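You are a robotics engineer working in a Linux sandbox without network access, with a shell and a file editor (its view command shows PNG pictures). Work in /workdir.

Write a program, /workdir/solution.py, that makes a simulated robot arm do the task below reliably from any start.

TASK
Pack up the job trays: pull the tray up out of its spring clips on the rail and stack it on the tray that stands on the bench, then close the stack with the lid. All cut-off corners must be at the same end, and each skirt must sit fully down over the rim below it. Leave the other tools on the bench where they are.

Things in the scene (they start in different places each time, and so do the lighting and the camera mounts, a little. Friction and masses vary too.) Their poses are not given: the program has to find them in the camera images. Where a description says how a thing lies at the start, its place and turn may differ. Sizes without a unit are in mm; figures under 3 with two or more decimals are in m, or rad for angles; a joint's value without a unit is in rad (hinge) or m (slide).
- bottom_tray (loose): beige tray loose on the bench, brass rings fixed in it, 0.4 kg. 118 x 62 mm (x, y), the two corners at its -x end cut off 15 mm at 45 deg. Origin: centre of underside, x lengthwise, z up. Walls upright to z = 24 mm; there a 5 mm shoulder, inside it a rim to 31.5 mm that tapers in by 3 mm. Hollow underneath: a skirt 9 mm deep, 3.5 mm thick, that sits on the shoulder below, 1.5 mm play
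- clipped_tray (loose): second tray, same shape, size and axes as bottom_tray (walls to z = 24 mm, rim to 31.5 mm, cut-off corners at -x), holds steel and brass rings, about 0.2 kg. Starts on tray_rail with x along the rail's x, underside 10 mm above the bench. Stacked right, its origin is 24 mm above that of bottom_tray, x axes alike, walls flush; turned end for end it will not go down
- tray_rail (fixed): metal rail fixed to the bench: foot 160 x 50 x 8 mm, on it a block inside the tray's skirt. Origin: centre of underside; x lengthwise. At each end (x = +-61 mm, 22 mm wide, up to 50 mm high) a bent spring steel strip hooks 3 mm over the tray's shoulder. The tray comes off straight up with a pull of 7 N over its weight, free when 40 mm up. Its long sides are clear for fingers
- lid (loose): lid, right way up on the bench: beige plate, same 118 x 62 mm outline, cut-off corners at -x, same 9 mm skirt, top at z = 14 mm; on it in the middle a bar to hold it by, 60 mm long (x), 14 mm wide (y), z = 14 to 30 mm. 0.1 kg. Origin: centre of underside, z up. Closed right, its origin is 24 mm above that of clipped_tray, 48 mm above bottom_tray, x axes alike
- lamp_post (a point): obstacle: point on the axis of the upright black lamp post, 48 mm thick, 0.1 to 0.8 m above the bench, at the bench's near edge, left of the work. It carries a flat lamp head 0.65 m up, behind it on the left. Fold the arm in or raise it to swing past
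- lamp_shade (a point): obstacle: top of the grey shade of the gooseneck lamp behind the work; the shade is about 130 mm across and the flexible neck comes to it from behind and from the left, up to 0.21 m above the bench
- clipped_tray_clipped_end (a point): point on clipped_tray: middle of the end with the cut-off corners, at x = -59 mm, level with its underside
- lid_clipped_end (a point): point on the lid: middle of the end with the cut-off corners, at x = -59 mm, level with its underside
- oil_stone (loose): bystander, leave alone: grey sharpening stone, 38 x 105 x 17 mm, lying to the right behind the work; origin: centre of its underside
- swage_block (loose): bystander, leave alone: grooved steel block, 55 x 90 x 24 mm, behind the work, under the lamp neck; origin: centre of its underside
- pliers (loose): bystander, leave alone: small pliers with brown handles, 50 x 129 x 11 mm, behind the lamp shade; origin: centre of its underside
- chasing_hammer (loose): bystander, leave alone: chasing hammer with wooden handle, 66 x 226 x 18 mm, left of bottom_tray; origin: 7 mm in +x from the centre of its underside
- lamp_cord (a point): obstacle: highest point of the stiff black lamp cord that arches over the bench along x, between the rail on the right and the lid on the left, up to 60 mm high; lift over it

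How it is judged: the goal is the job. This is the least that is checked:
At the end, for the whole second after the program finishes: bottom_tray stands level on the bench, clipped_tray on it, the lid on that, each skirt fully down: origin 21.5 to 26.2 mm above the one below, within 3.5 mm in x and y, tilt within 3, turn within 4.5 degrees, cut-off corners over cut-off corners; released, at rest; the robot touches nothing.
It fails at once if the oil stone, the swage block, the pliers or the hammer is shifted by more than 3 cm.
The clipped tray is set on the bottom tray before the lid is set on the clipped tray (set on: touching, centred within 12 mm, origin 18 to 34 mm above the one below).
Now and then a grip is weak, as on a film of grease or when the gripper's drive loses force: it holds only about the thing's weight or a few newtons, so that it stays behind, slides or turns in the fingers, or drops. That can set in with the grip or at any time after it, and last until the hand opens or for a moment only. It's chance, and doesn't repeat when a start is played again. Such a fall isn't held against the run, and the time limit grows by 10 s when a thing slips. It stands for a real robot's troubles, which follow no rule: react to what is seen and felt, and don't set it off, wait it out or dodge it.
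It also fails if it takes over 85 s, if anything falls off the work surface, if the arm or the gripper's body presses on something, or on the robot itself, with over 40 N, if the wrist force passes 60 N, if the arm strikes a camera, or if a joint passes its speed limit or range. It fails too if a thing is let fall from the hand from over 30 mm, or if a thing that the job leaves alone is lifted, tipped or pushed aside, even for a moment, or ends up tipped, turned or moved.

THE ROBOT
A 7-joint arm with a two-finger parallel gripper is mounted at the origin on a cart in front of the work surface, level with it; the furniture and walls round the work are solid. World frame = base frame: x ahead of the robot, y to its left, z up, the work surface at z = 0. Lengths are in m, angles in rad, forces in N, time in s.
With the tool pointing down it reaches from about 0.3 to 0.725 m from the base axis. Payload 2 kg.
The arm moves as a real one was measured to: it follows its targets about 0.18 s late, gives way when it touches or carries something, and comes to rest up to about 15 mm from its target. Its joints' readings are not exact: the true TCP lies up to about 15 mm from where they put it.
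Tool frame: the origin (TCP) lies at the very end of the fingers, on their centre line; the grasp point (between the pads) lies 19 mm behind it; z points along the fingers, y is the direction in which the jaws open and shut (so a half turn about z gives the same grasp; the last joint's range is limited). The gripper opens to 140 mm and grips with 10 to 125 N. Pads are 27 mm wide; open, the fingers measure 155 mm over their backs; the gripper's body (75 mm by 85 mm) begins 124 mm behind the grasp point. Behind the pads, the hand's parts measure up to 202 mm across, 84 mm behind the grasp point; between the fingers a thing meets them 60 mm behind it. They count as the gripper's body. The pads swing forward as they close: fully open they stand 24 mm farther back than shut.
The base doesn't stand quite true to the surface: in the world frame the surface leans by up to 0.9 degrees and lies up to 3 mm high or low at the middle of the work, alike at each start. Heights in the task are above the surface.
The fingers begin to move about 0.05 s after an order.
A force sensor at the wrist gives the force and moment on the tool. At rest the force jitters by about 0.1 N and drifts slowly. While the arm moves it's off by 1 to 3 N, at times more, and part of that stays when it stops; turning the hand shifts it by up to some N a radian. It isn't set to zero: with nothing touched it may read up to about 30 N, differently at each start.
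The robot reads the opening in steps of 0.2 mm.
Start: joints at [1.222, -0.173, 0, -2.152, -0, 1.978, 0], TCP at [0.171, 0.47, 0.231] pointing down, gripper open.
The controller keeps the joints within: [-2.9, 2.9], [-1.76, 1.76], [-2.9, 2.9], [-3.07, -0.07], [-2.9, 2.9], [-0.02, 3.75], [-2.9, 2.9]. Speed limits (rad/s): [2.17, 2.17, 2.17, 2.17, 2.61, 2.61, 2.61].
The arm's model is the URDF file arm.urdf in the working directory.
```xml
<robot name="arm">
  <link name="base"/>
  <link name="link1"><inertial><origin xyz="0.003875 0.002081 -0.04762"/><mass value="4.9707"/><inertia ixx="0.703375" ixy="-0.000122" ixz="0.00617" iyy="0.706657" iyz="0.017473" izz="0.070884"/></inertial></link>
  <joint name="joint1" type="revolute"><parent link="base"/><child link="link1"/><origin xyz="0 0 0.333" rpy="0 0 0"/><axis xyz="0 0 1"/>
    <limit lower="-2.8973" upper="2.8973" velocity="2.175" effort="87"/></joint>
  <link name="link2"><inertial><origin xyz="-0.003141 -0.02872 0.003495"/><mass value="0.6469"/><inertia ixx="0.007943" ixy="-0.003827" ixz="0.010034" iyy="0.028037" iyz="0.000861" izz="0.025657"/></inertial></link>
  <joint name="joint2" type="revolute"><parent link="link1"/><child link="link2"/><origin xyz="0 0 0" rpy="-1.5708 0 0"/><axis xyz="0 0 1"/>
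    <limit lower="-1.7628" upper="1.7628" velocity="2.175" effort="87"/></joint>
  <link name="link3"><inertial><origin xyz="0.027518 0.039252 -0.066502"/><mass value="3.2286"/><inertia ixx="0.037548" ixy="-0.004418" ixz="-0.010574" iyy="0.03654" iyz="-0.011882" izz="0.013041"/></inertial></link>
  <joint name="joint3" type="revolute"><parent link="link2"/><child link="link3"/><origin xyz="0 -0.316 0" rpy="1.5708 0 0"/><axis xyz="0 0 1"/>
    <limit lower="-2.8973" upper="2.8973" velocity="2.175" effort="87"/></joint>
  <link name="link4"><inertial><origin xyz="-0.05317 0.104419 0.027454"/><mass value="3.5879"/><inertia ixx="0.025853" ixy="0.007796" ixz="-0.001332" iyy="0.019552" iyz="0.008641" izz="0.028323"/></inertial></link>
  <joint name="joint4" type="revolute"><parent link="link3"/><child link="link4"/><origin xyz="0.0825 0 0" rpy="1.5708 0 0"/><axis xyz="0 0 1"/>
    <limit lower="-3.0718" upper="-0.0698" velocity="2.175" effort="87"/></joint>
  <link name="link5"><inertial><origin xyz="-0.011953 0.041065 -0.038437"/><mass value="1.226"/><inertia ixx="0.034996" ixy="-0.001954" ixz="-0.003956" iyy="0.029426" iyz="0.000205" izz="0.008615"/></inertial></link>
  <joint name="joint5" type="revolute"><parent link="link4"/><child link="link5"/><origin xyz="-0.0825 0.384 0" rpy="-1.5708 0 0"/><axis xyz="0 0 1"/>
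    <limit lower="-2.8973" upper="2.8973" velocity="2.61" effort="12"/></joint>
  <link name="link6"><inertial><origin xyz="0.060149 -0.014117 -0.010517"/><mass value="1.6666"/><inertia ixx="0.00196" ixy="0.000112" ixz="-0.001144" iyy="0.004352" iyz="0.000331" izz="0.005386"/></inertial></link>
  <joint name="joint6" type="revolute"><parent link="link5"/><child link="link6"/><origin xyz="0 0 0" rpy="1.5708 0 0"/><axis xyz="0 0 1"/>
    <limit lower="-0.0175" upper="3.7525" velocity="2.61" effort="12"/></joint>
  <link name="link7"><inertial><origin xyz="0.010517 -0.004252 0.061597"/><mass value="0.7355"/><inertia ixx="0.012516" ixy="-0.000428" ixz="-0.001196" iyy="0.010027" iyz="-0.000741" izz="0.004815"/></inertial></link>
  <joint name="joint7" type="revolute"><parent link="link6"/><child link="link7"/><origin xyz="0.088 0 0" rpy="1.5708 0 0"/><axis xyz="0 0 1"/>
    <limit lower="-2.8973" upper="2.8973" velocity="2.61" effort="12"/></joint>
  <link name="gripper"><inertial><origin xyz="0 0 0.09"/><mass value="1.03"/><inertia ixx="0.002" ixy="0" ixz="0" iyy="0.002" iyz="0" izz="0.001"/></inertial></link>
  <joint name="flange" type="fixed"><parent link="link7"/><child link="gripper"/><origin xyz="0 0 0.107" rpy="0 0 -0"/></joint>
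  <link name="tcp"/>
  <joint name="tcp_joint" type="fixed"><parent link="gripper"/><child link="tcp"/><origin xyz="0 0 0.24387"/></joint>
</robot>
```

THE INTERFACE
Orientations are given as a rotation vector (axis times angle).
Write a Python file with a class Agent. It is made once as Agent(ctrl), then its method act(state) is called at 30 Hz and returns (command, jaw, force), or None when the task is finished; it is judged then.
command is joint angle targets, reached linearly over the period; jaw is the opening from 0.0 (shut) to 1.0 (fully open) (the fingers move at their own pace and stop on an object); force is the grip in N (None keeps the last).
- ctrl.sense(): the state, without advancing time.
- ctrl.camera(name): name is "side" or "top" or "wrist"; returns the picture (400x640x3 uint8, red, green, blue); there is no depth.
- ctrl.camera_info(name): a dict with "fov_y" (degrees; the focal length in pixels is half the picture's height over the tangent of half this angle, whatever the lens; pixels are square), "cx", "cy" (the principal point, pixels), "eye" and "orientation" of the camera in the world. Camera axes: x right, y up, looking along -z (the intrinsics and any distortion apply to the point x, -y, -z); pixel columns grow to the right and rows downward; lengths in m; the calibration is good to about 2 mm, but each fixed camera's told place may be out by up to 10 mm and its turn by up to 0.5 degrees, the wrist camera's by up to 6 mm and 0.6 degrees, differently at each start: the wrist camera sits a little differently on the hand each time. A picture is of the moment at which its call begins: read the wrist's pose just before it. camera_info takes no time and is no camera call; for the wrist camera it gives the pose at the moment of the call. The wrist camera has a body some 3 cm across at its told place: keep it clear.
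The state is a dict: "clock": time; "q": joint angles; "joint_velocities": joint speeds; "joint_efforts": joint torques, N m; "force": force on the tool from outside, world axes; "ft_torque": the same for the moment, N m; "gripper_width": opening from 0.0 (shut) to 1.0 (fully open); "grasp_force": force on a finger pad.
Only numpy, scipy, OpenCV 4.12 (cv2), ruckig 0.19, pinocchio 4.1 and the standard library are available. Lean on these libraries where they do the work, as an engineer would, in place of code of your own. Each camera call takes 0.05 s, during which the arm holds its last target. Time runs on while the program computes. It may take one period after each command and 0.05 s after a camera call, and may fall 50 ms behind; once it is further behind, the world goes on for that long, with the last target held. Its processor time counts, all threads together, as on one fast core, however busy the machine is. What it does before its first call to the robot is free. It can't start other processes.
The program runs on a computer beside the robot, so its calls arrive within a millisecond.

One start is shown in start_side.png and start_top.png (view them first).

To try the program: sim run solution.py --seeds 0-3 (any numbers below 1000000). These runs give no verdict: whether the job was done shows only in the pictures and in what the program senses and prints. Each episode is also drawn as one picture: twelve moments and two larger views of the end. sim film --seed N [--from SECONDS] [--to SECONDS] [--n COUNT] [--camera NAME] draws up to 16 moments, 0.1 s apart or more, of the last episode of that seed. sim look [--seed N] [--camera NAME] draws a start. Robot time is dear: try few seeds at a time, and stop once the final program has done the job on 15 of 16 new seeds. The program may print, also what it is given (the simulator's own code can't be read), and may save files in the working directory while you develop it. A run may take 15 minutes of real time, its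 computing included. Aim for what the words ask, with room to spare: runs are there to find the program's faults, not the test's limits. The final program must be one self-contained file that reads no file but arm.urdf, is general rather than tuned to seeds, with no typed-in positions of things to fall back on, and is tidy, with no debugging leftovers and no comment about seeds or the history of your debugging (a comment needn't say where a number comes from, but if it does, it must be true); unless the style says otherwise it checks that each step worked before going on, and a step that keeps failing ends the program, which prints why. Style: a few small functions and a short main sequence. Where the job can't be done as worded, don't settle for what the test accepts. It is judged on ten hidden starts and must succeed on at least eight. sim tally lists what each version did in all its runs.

View /workdir/start_side.png

View /workdir/start_top.png

```bash
cd /workdir; ls -la; sim --help; sim run --help; sim look --help; sim film --help; nproc; python3 -V
```

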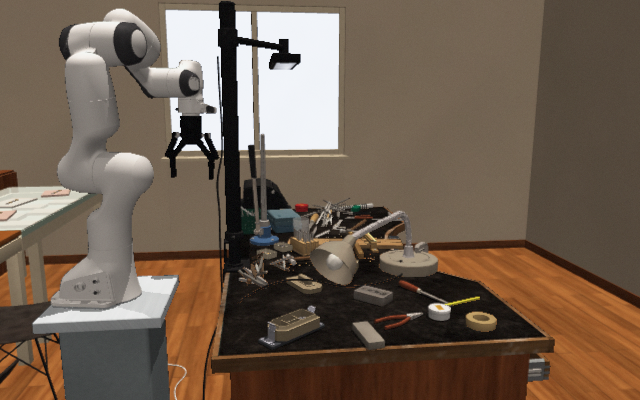

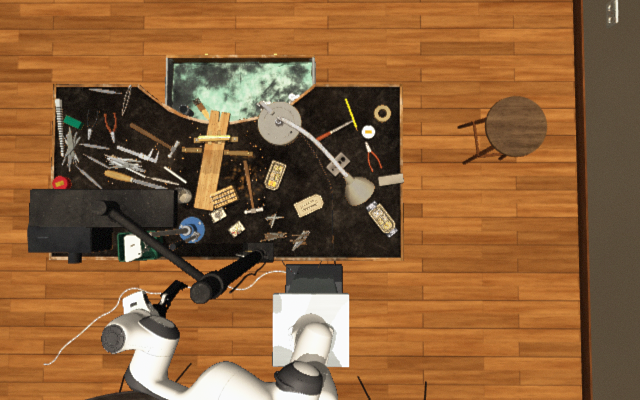

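```text
total 800
drwxr-xr-x  3 agent agent   4096 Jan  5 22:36 .
drwxr-xr-x 23 root  root    4096 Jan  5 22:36 ..
-rw-r--r--  1 agent agent   3564 Jan  1  1970 arm.urdf
drwxr-xr-x  2 agent agent   4096 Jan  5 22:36 pics
-rw-r--r--  1 agent agent 372336 Jan  1  1970 start_side.png
-rw-r--r--  1 agent agent 427775 Jan  1  1970 start_top.png
usage: sim [-h] {run,look,film,tally} ...

positional arguments:
  {run,look,film,tally}

options:
  -h, --help            show this help message and exit
usage: sim run [-h] [--seeds SEEDS] [--film] program

positional arguments:
  program

options:
  -h, --help     show this help message and exit
  --seeds SEEDS
  --film
usage: sim look [-h] [--seed SEED] [--camera CAMERA]

options:
  -h, --help       show this help message and exit
  --seed SEED
  --camera CAMERA
usage: sim film [-h] [--seed SEED] [--from START] [--to STOP] [--n N]
                [--camera CAMERA]

options:
  -h, --help       show this help message and exit
  --seed SEED
  --from START
  --to STOP
  --n N
  --camera CAMERA
4
Python 3.13.15
```

```bash
cd /workdir; for s in 0 1 2 3 4 5; do sim look --seed $s --camera top; done; sim look --seed 0 --camera wrist; sim look --seed 1; ls pics
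cat > p0.py <<'E'
import numpy as np, cv2
class Agent:
    def __init__(s,c):
        s.c=c
        for n in ('top','side','wrist'):
            print(n,c.camera_info(n))
        print(c.sense())
    def act(s,st): return None
E
sim run p0.py --seeds 0
```

```text
picture: /workdir/pics/look_1.png
picture: /workdir/pics/look_2.png
picture: /workdir/pics/look_3.png
picture: /workdir/pics/look_4.png
picture: /workdir/pics/look_5.png
picture: /workdir/pics/look_6.png
picture: /workdir/pics/look_7.png
picture: /workdir/pics/look_8.png
look_1.png
look_2.png
look_3.png
look_4.png
look_5.png
look_6.png
look_7.png
look_8.png
seed 0: ran (1.3 s)
  peaks (forces smoothed over 0.04 s; joint_speed as a share of its limit): {'wrist_N': 0.06, 'joint_speed': 0.0}
  printed:
    top {'fov_y': 55.63731031603677, 'cx': 316.45193489566856, 'cy': 200.33168982166896, 'eye': array([ 0.47214198, -0.02561562,  1.57343163]), 'orientation': array([ 0.05716288, -0.04891833, -1.57046887])}
    side {'fov_y': 43.01558847086637, 'cx': 316.3052878548205, 'cy': 199.30855460350355, 'eye': array([ 0.38080706, -1.37014117,  0.47193134]), 'orientation': array([ 1.41508474, -0.06966928, -0.1186258 ])}
    wrist {'fov_y': 64.44294900994721, 'cx': 321.5935151160605, 'cy': 197.51298606698316, 'eye': array([0.15112829, 0.40615497, 0.45503573]), 'orientation': array([-0.05007506, -0.28676056,  2.77899393])}
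    {'clock': 0.0, 'q': array([ 1.22199477e+00, -1.74276642e-01, -5.29627130e-05, -2.15085252e+00,
           -5.31441013e-08,  1.97830630e+00,  5.29662883e-06]), 'joint_velocities': array([-0.00161998, -0.00059976, -0.00097281,  0.00035748,  0.00097106,
            0.00264765,  0.00048552]), 'joint_efforts': array([-1.46228158e-02, -2.55972945e+01, -9.05070599e-02,  2.36130994e+01,
            6.43774961e-01,  2.46840435e+00,  2.04798028e-01]), 'force': array([ 2.96191521,  5.45913601, -9.12914684]), 'ft_torque': array([ 0.13359234, -0.17754344, -0.06397652]), 'grasp_force': 0.0, 'gripper_width': 1.0007428571428572}
1 run
```

```bash
cd /workdir; python3 -c "
import cv2,numpy as np
ims=[cv2.imread(f'pics/look_{i}.png') for i in range(1,7)]
print(ims[0].shape)
c=[cv2.resize(i[90:280,200:420],None,fx=3,fy=3,interpolation=cv2.INTER_CUBIC) for i in ims]
cv2.imwrite('m.png',np.vstack([np.hstack(c[:3]),np.hstack(c[3:])]))"
```

View /workdir/m.png

View /workdir/pics/look_7.png

View /workdir/pics/look_8.png

```text
(400, 640, 3)
```

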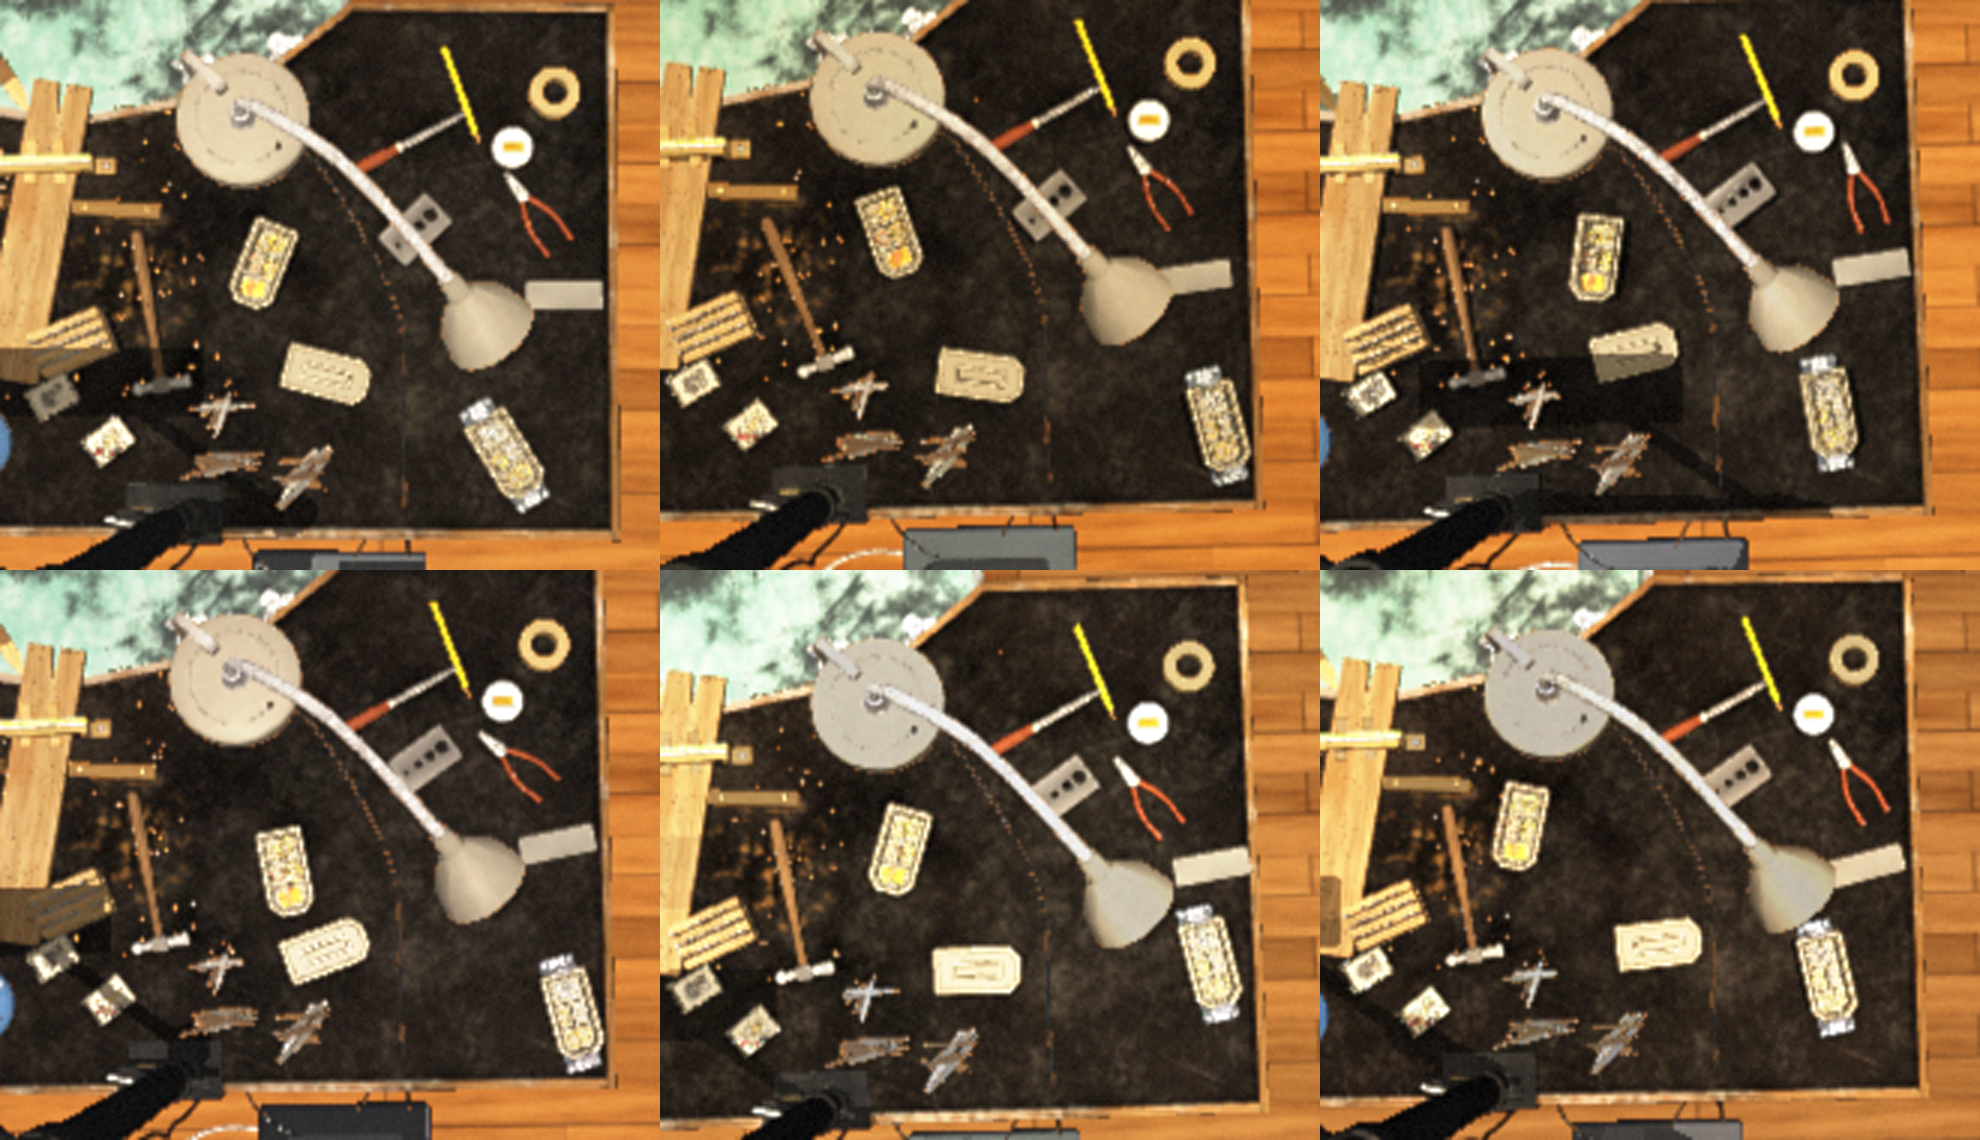

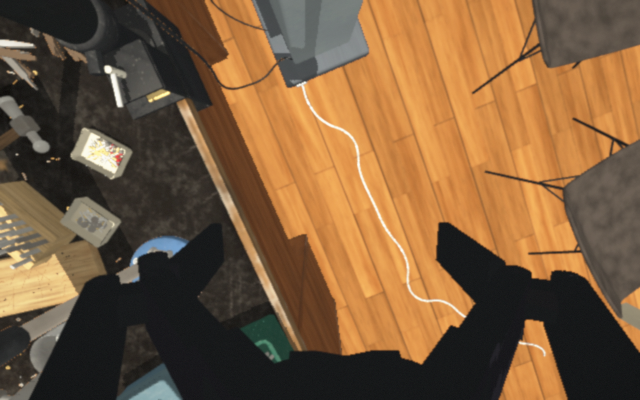

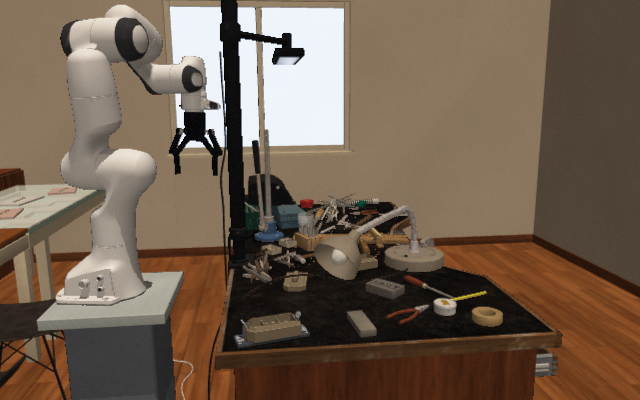

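```bash
cd /workdir; sim look --seed 0 --camera side; cat > geo.py <<'E'
import numpy as np, cv2
from scipy.spatial.transform import Rotation as Ro
top={'fov_y': 55.63731031603677, 'cx': 316.45193489566856, 'cy': 200.33168982166896, 'eye': np.array([ 0.47214198, -0.02561562,  1.57343163]), 'orientation': np.array([ 0.05716288, -0.04891833, -1.57046887])}
side={'fov_y': 43.01558847086637, 'cx': 316.3052878548205, 'cy': 199.30855460350355, 'eye': np.array([ 0.38080706, -1.37014117,  0.47193134]), 'orientation': np.array([ 1.41508474, -0.06966928, -0.1186258 ])}
def proj(c,P):
    f=200/np.tan(np.radians(c['fov_y']/2)); p=(P-c['eye'])@Ro.from_rotvec(c['orientation']).as_matrix()*[1,-1,-1]
    return p[...,:2]/p[...,2:]*f+[c['cx'],c['cy']]
X,Y=np.meshgrid(np.arange(1.0,0,-.001),np.arange(.6,-.5,-.001),indexing='ij')
uv=proj(top,np.dstack([X,Y,0*X+.02])).astype('f4')
o=cv2.remap(cv2.imread('pics/look_1.png'),uv,None,cv2.INTER_CUBIC)
o[::100]=(0,255,0);o[:,::100]=(0,255,0)
s=cv2.resize(cv2.imread('pics/look_9.png'),None,fx=2,fy=2)
for x,y in [(.33,.19),(.55,-.2)]:
  for z in np.arange(0,.81,.05):
    cv2.circle(s,tuple((proj(side,np.array([x,y,z]))*2).astype(int)),2,(0,255,0),-1)
cv2.imwrite('m.png',o);cv2.imwrite('m2.png',s)
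E
python3 geo.py
```

View /workdir/m.png

View /workdir/m2.png

```text
picture: /workdir/pics/look_9.png
```

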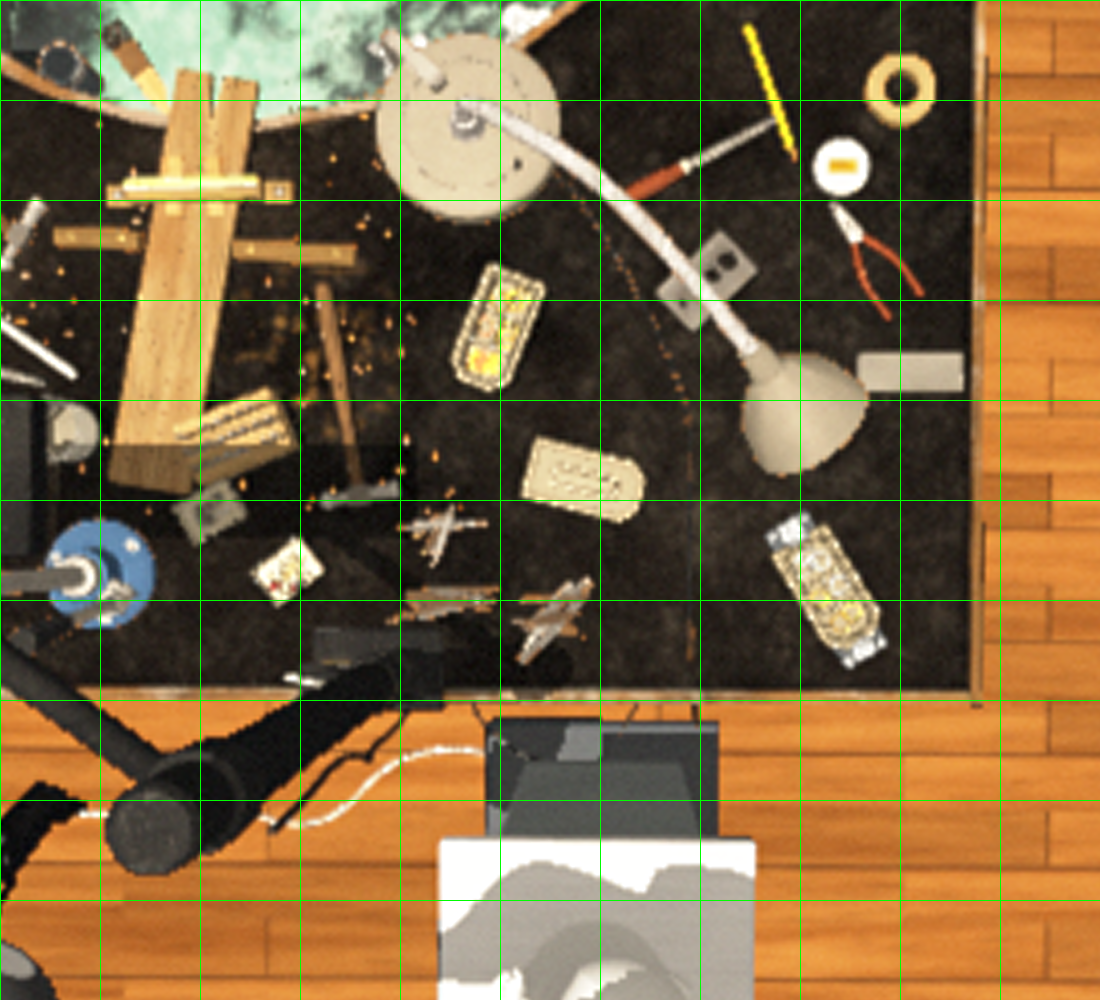

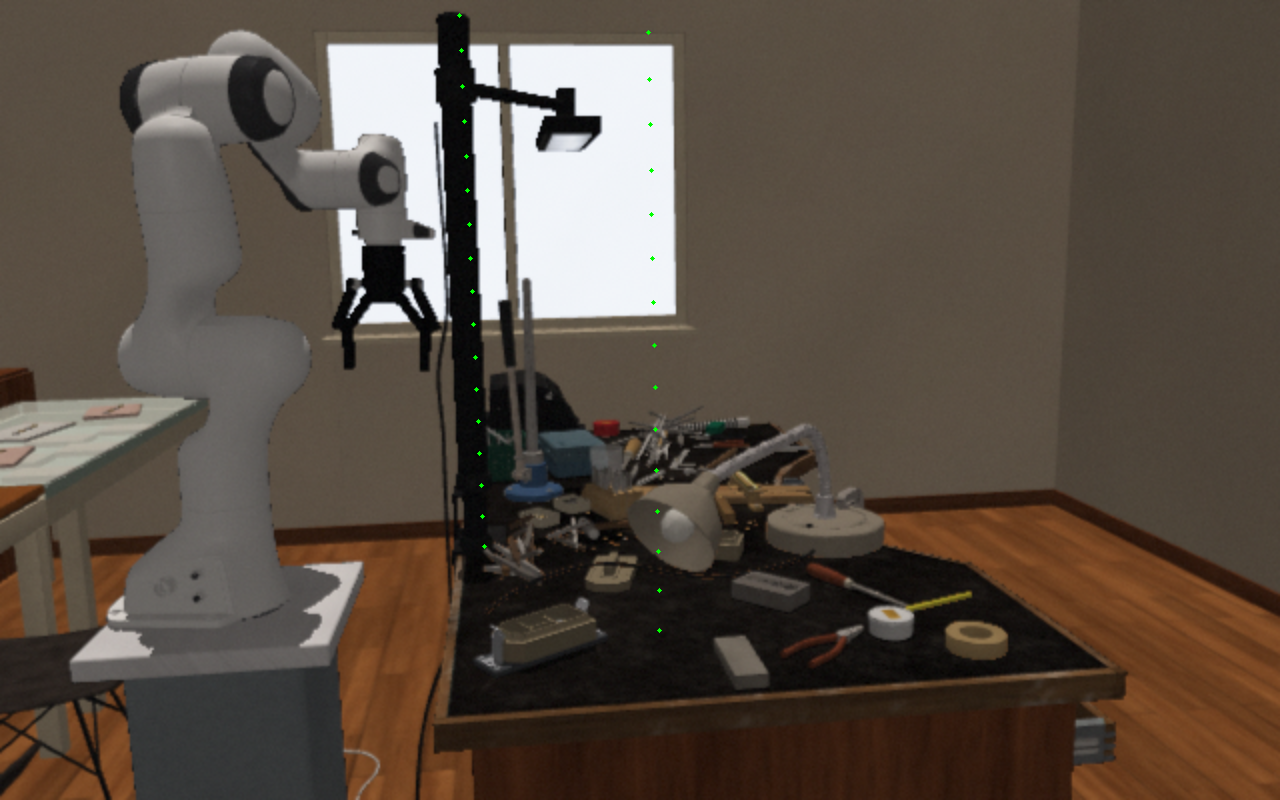

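```bash
cd /workdir; for s in 6 7 8 9 10 11 12 13 14 15 16 17; do sim look --seed $s --camera top >/dev/null; done
cat > a_head.py <<'E'
"""Stack the clipped tray on the bottom tray and close the stack with the lid."""
import cv2
import numpy as np
import pinocchio as pin
from scipy.ndimage import map_coordinates
from scipy.spatial.transform import Rotation

cv2.setNumThreads(1)
DT = 1 / 30
MM = 1e-3
JAW_SPAN = 0.140
DOWN = np.diag([1.0, -1.0, -1.0])


def pose(xyz, yaw=0.0):
    """Level frame at xyz, turned by yaw."""
    return pin.SE3(pin.rpy.rpyToMatrix(0.0, 0.0, float(yaw)), np.array(xyz, float))


def yaw_of(frame):
    return np.arctan2(frame.rotation[1, 0], frame.rotation[0, 0])


def apply(frame, points):
    return points @ frame.rotation.T + frame.translation


class Picture:
    """One camera picture with its projection (frame: x right, y down, z ahead)."""

    def __init__(self, ctrl, name):
        info = ctrl.camera_info(name)
        self.rgb = ctrl.camera(name)
        self.focal = self.rgb.shape[0] / 2 / np.tan(np.radians(info["fov_y"]) / 2)
        self.centre = np.array([info["cx"], info["cy"]])
        self.frame = pin.SE3(pin.exp3(np.array(info["orientation"])) @ DOWN, np.array(info["eye"]))

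    def project(self, points):
        local = apply(self.frame.inverse(), points)
        return local[..., :2] / local[..., 2:] * self.focal + self.centre
E
cat > b_top.py <<'E'


def box_kernel(length, width, yaw, cell):
    """Mask of a turned rectangle on a grid of the given cell size."""
    x, y = np.mgrid[-32:33, -32:33] * cell
    along, across = x * np.cos(yaw) + y * np.sin(yaw), y * np.cos(yaw) - x * np.sin(yaw)
    return np.float32((abs(along) < length / 2) & (abs(across) < width / 2))


def survey(picture):
    """Rough poses, up to a half turn, of the three parts in the overhead picture."""
    cell = 3 * MM
    x, y = np.mgrid[0.2:0.9:cell, -0.55:0.55:cell]
    pixels = picture.project(np.dstack([x, y, np.full_like(x, 0.025)]))
    plan = np.float32(cv2.remap(picture.rgb, np.float32(pixels), None, cv2.INTER_LINEAR))
    in_reach = (np.hypot(x, y) > 0.3) & (np.hypot(x, y) < 0.78)
    bench = np.percentile(plan[..., 1][in_reach], 30)
    bright = np.float32(np.clip(plan[..., 1] / bench - 1.4, 0, 1))

    def mean(image, kernel):
        return cv2.filter2D(image, -1, kernel / kernel.sum())

    yaws = np.radians(np.arange(-90, 90, 6))
    scores = np.array([
        mean(bright, box_kernel(0.114, 0.058, a, cell))
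        - mean(bright, box_kernel(0.142, 0.086, a, cell) - box_kernel(0.126, 0.070, a, cell))
        for a in yaws])
    best = scores.max(0) * in_reach
    found = []
    for _ in range(5):
        i, j = np.unravel_index(best.argmax(), best.shape)
        yaw = yaws[scores[:, i, j].argmax()]
        ends = box_kernel(0.156, 0.04, yaw, cell) - box_kernel(0.134, 0.04, yaw, cell)
        log=np.log(plan[...,1]+5)
        rough = abs(log - cv2.medianBlur(log, 5))
        band=box_kernel(0.105, 0.05, yaw, cell)-box_kernel(0.075, 0.028, yaw, cell)
        found.append((x[i,j],y[i,j],yaw,best[i,j],mean(bright,ends)[i,j],mean(rough,band)[i,j]))
        best[np.hypot(x - x[i, j], y - y[i, j]) < 0.06] = 0
    return found
E
cat > t.py <<'E'
exec(open('a_head.py').read()+open('b_top.py').read())
exec(open('geo.py').read().split('def proj')[0])
import time
np.set_printoptions(precision=3,suppress=True,linewidth=150)
class C:
    def __init__(s,i,im): s.i=i;s.im=im
    def camera_info(s,n): return s.i
    def camera(s,n): return s.im
c=[]
for k in [*range(1,7),*range(10,22)]:
    im=cv2.imread(f'pics/look_{k}.png');t=time.time()
    print(k,np.array(survey(Picture(C(top,im[...,::-1].copy()),'top')))[:4],time.time()-t)
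    c.append(cv2.resize(im[110:280,220:420],None,fx=2.4,fy=2.4,interpolation=cv2.INTER_CUBIC))
cv2.imwrite('m.png',np.vstack([np.hstack(c[i:i+4]) for i in (6,10,14)]))
m=pin.buildModelFromUrdf('arm.urdf');d=m.createData()
for q in ([1.222,-.173,0,-2.152,0,1.978,0],[0,-1.1,0,-2.85,0,1.75,0],[0,-1.2,0,-2.75,0,1.55,0],[0,-1.25,0,-2.8,0,1.55,0]):
    pin.framesForwardKinematics(m,d,np.array(q));print(d.oMf[m.getFrameId('tcp')],d.oMi[4].translation)
E
python3 t.py
```

View /workdir/m.png

```text
1 [[ 0.671  0.104 -0.419  0.972  0.     0.093]
 [ 0.521  0.017  1.361  0.97   0.011  0.016]
 [ 0.428 -0.217  0.524  0.816  0.507  0.073]
 [ 0.287  0.416 -1.571  0.723  0.634  0.026]] 0.3280165195465088
2 [[ 0.518  0.026  1.466  0.99   0.001  0.021]
 [ 0.713  0.149  0.314  0.975  0.     0.082]
 [ 0.47  -0.295  0.209  0.778  0.5    0.107]
 [ 0.302  0.44  -1.466  0.717  0.653  0.023]] 0.32013678550720215
3 [[ 0.68   0.086 -0.105  0.988  0.     0.101]
 [ 0.551  0.032 -1.361  0.978  0.001  0.02 ]
 [ 0.485 -0.229  0.209  0.822  0.508  0.09 ]
 [ 0.761 -0.106 -0.942  0.766  0.     0.044]] 0.3173828125
4 [[ 0.512  0.017 -1.257  0.979  0.     0.024]
 [ 0.62   0.071  0.209  0.968 -0.     0.071]
 [ 0.77  -0.112 -0.942  0.817 -0.     0.041]
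 [ 0.446 -0.313  0.209  0.763  0.5    0.1  ]] 0.31512022018432617
5 [[ 0.485  0.029 -1.571  0.976  0.     0.012]
 [ 0.647  0.137 -0.314  0.95   0.     0.085]
 [ 0.512 -0.286  0.209  0.784  0.5    0.09 ]
 [ 0.254  0.434 -1.466  0.713  0.712  0.024]] 0.31784486770629883
6 [[ 0.521 -0.001 -1.466  0.974  0.055  0.013]
 [ 0.683  0.188 -0.209  0.973  0.001  0.093]
 [ 0.458 -0.235  0.209  0.811  0.5    0.103]
 [ 0.746 -0.103 -0.942  0.711 -0.     0.042]] 0.3115420341491699
10 [[ 0.53   0.029 -1.571  0.993 -0.     0.032]
 [ 0.641  0.131 -0.209  0.988  0.     0.096]
 [ 0.476 -0.253  0.314  0.833  0.5    0.102]
 [ 0.605 -0.157  0.105  0.641  0.168  0.008]] 0.3005361557006836
11 [[ 0.692  0.128 -0.419  0.972  0.     0.083]
 [ 0.515  0.053 -1.361  0.971  0.001  0.026]
 [ 0.494 -0.205  0.628  0.818  0.59   0.097]
 [ 0.296  0.455 -1.466  0.699  0.68   0.031]] 0.3031806945800781
12 [[ 0.671  0.161  0.     0.983  0.     0.101]
 [ 0.539  0.017 -1.571  0.968  0.     0.014]
 [ 0.467 -0.271  0.314  0.824  0.508  0.077]
 [ 0.752 -0.079 -1.047  0.679  0.     0.049]] 0.3092637062072754
13 [[ 0.68   0.134  0.105  0.985  0.001  0.095]
 [ 0.527 -0.004  1.466  0.976  0.     0.016]
 [ 0.461 -0.232  0.628  0.82   0.523  0.084]
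 [ 0.278  0.536  1.047  0.668  0.252  0.032]] 0.306488037109375
14 [[ 0.656  0.179 -0.105  0.992 -0.     0.065]
 [ 0.518  0.053 -1.257  0.987  0.     0.018]
 [ 0.464 -0.256  0.628  0.823  0.5    0.098]
 [ 0.755 -0.088 -0.838  0.724  0.     0.032]] 0.2984473705291748
15 [[ 0.608  0.098 -0.314  0.978 -0.     0.087]
 [ 0.509 -0.04  -1.571  0.964  0.     0.043]
 [ 0.47  -0.277  0.105  0.806  0.5    0.097]
 [ 0.698 -0.085 -0.942  0.666  0.     0.075]] 0.2913544178009033
16 [[ 0.542  0.041 -1.466  0.967  0.001  0.019]
 [ 0.68   0.203  0.     0.963  0.     0.091]
 [ 0.449 -0.271  0.209  0.82   0.501  0.108]
 [ 0.746 -0.091 -1.152  0.668  0.     0.056]] 0.28455138206481934
17 [[ 0.53   0.011 -1.571  0.994  0.     0.029]
 [ 0.695  0.167 -0.105  0.986  0.     0.084]
 [ 0.479 -0.304  0.105  0.812  0.5    0.1  ]
 [ 0.305  0.431 -1.466  0.737  0.615  0.027]] 0.30312275886535645
18 [[ 0.521  0.062 -1.571  0.978  0.001  0.019]
 [ 0.653  0.104  0.314  0.975  0.     0.081]
 [ 0.494 -0.292  0.628  0.752  0.992  0.097]
 [ 0.2    0.548 -1.571  0.677  0.023  0.092]] 0.30282044410705566
19 [[ 0.659  0.194 -0.105  0.984  0.     0.088]
 [ 0.536  0.032 -1.361  0.98  -0.     0.011]
 [ 0.443 -0.265  0.314  0.827  0.5    0.094]
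 [ 0.599 -0.178  0.209  0.648  0.191  0.007]] 0.298189640045166
20 [[ 0.62   0.092  0.     0.995 -0.     0.062]
 [ 0.521 -0.007 -1.466  0.969  0.069  0.021]
 [ 0.47  -0.277  0.628  0.827  0.504  0.089]
 [ 0.731 -0.088 -0.942  0.656  0.     0.057]] 0.29209232330322266
21 [[ 0.506  0.056  1.257  0.991  0.     0.018]
 [ 0.695  0.092  0.105  0.984  0.     0.1  ]
 [ 0.515 -0.286  0.419  0.808  0.5    0.091]
 [ 0.296  0.428 -1.466  0.741  0.548  0.032]] 0.31448960304260254
  R =
    0.341765     0.939785 -0.000348567
    0.939785    -0.341766 -0.000937312
      -0.001 -7.23675e-06    -0.999999
  p = 0.170783 0.469631 0.230815
 [0.009 0.025 0.658]
  R =
           1  6.54717e-06 -3.49573e-11
 6.54717e-06           -1   3.3323e-06
-1.31406e-11  -3.3323e-06           -1
  p =   0.236356 5.1164e-06   0.211723
 [-0.244  0.     0.55 ]
  R =
           1  6.84714e-06 -3.42643e-11
 6.84714e-06           -1  2.66203e-06
-1.60373e-11 -2.66203e-06           -1
  p =    0.205572 4.94809e-06    0.263996
 [-0.265  0.     0.524]
  R =
           1  6.97163e-06 -3.36826e-11
 6.97163e-06           -1  2.31649e-06
-1.75331e-11 -2.31649e-06           -1
  p =    0.196336 4.86718e-06     0.25053
 [-0.274  0.     0.511]
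```

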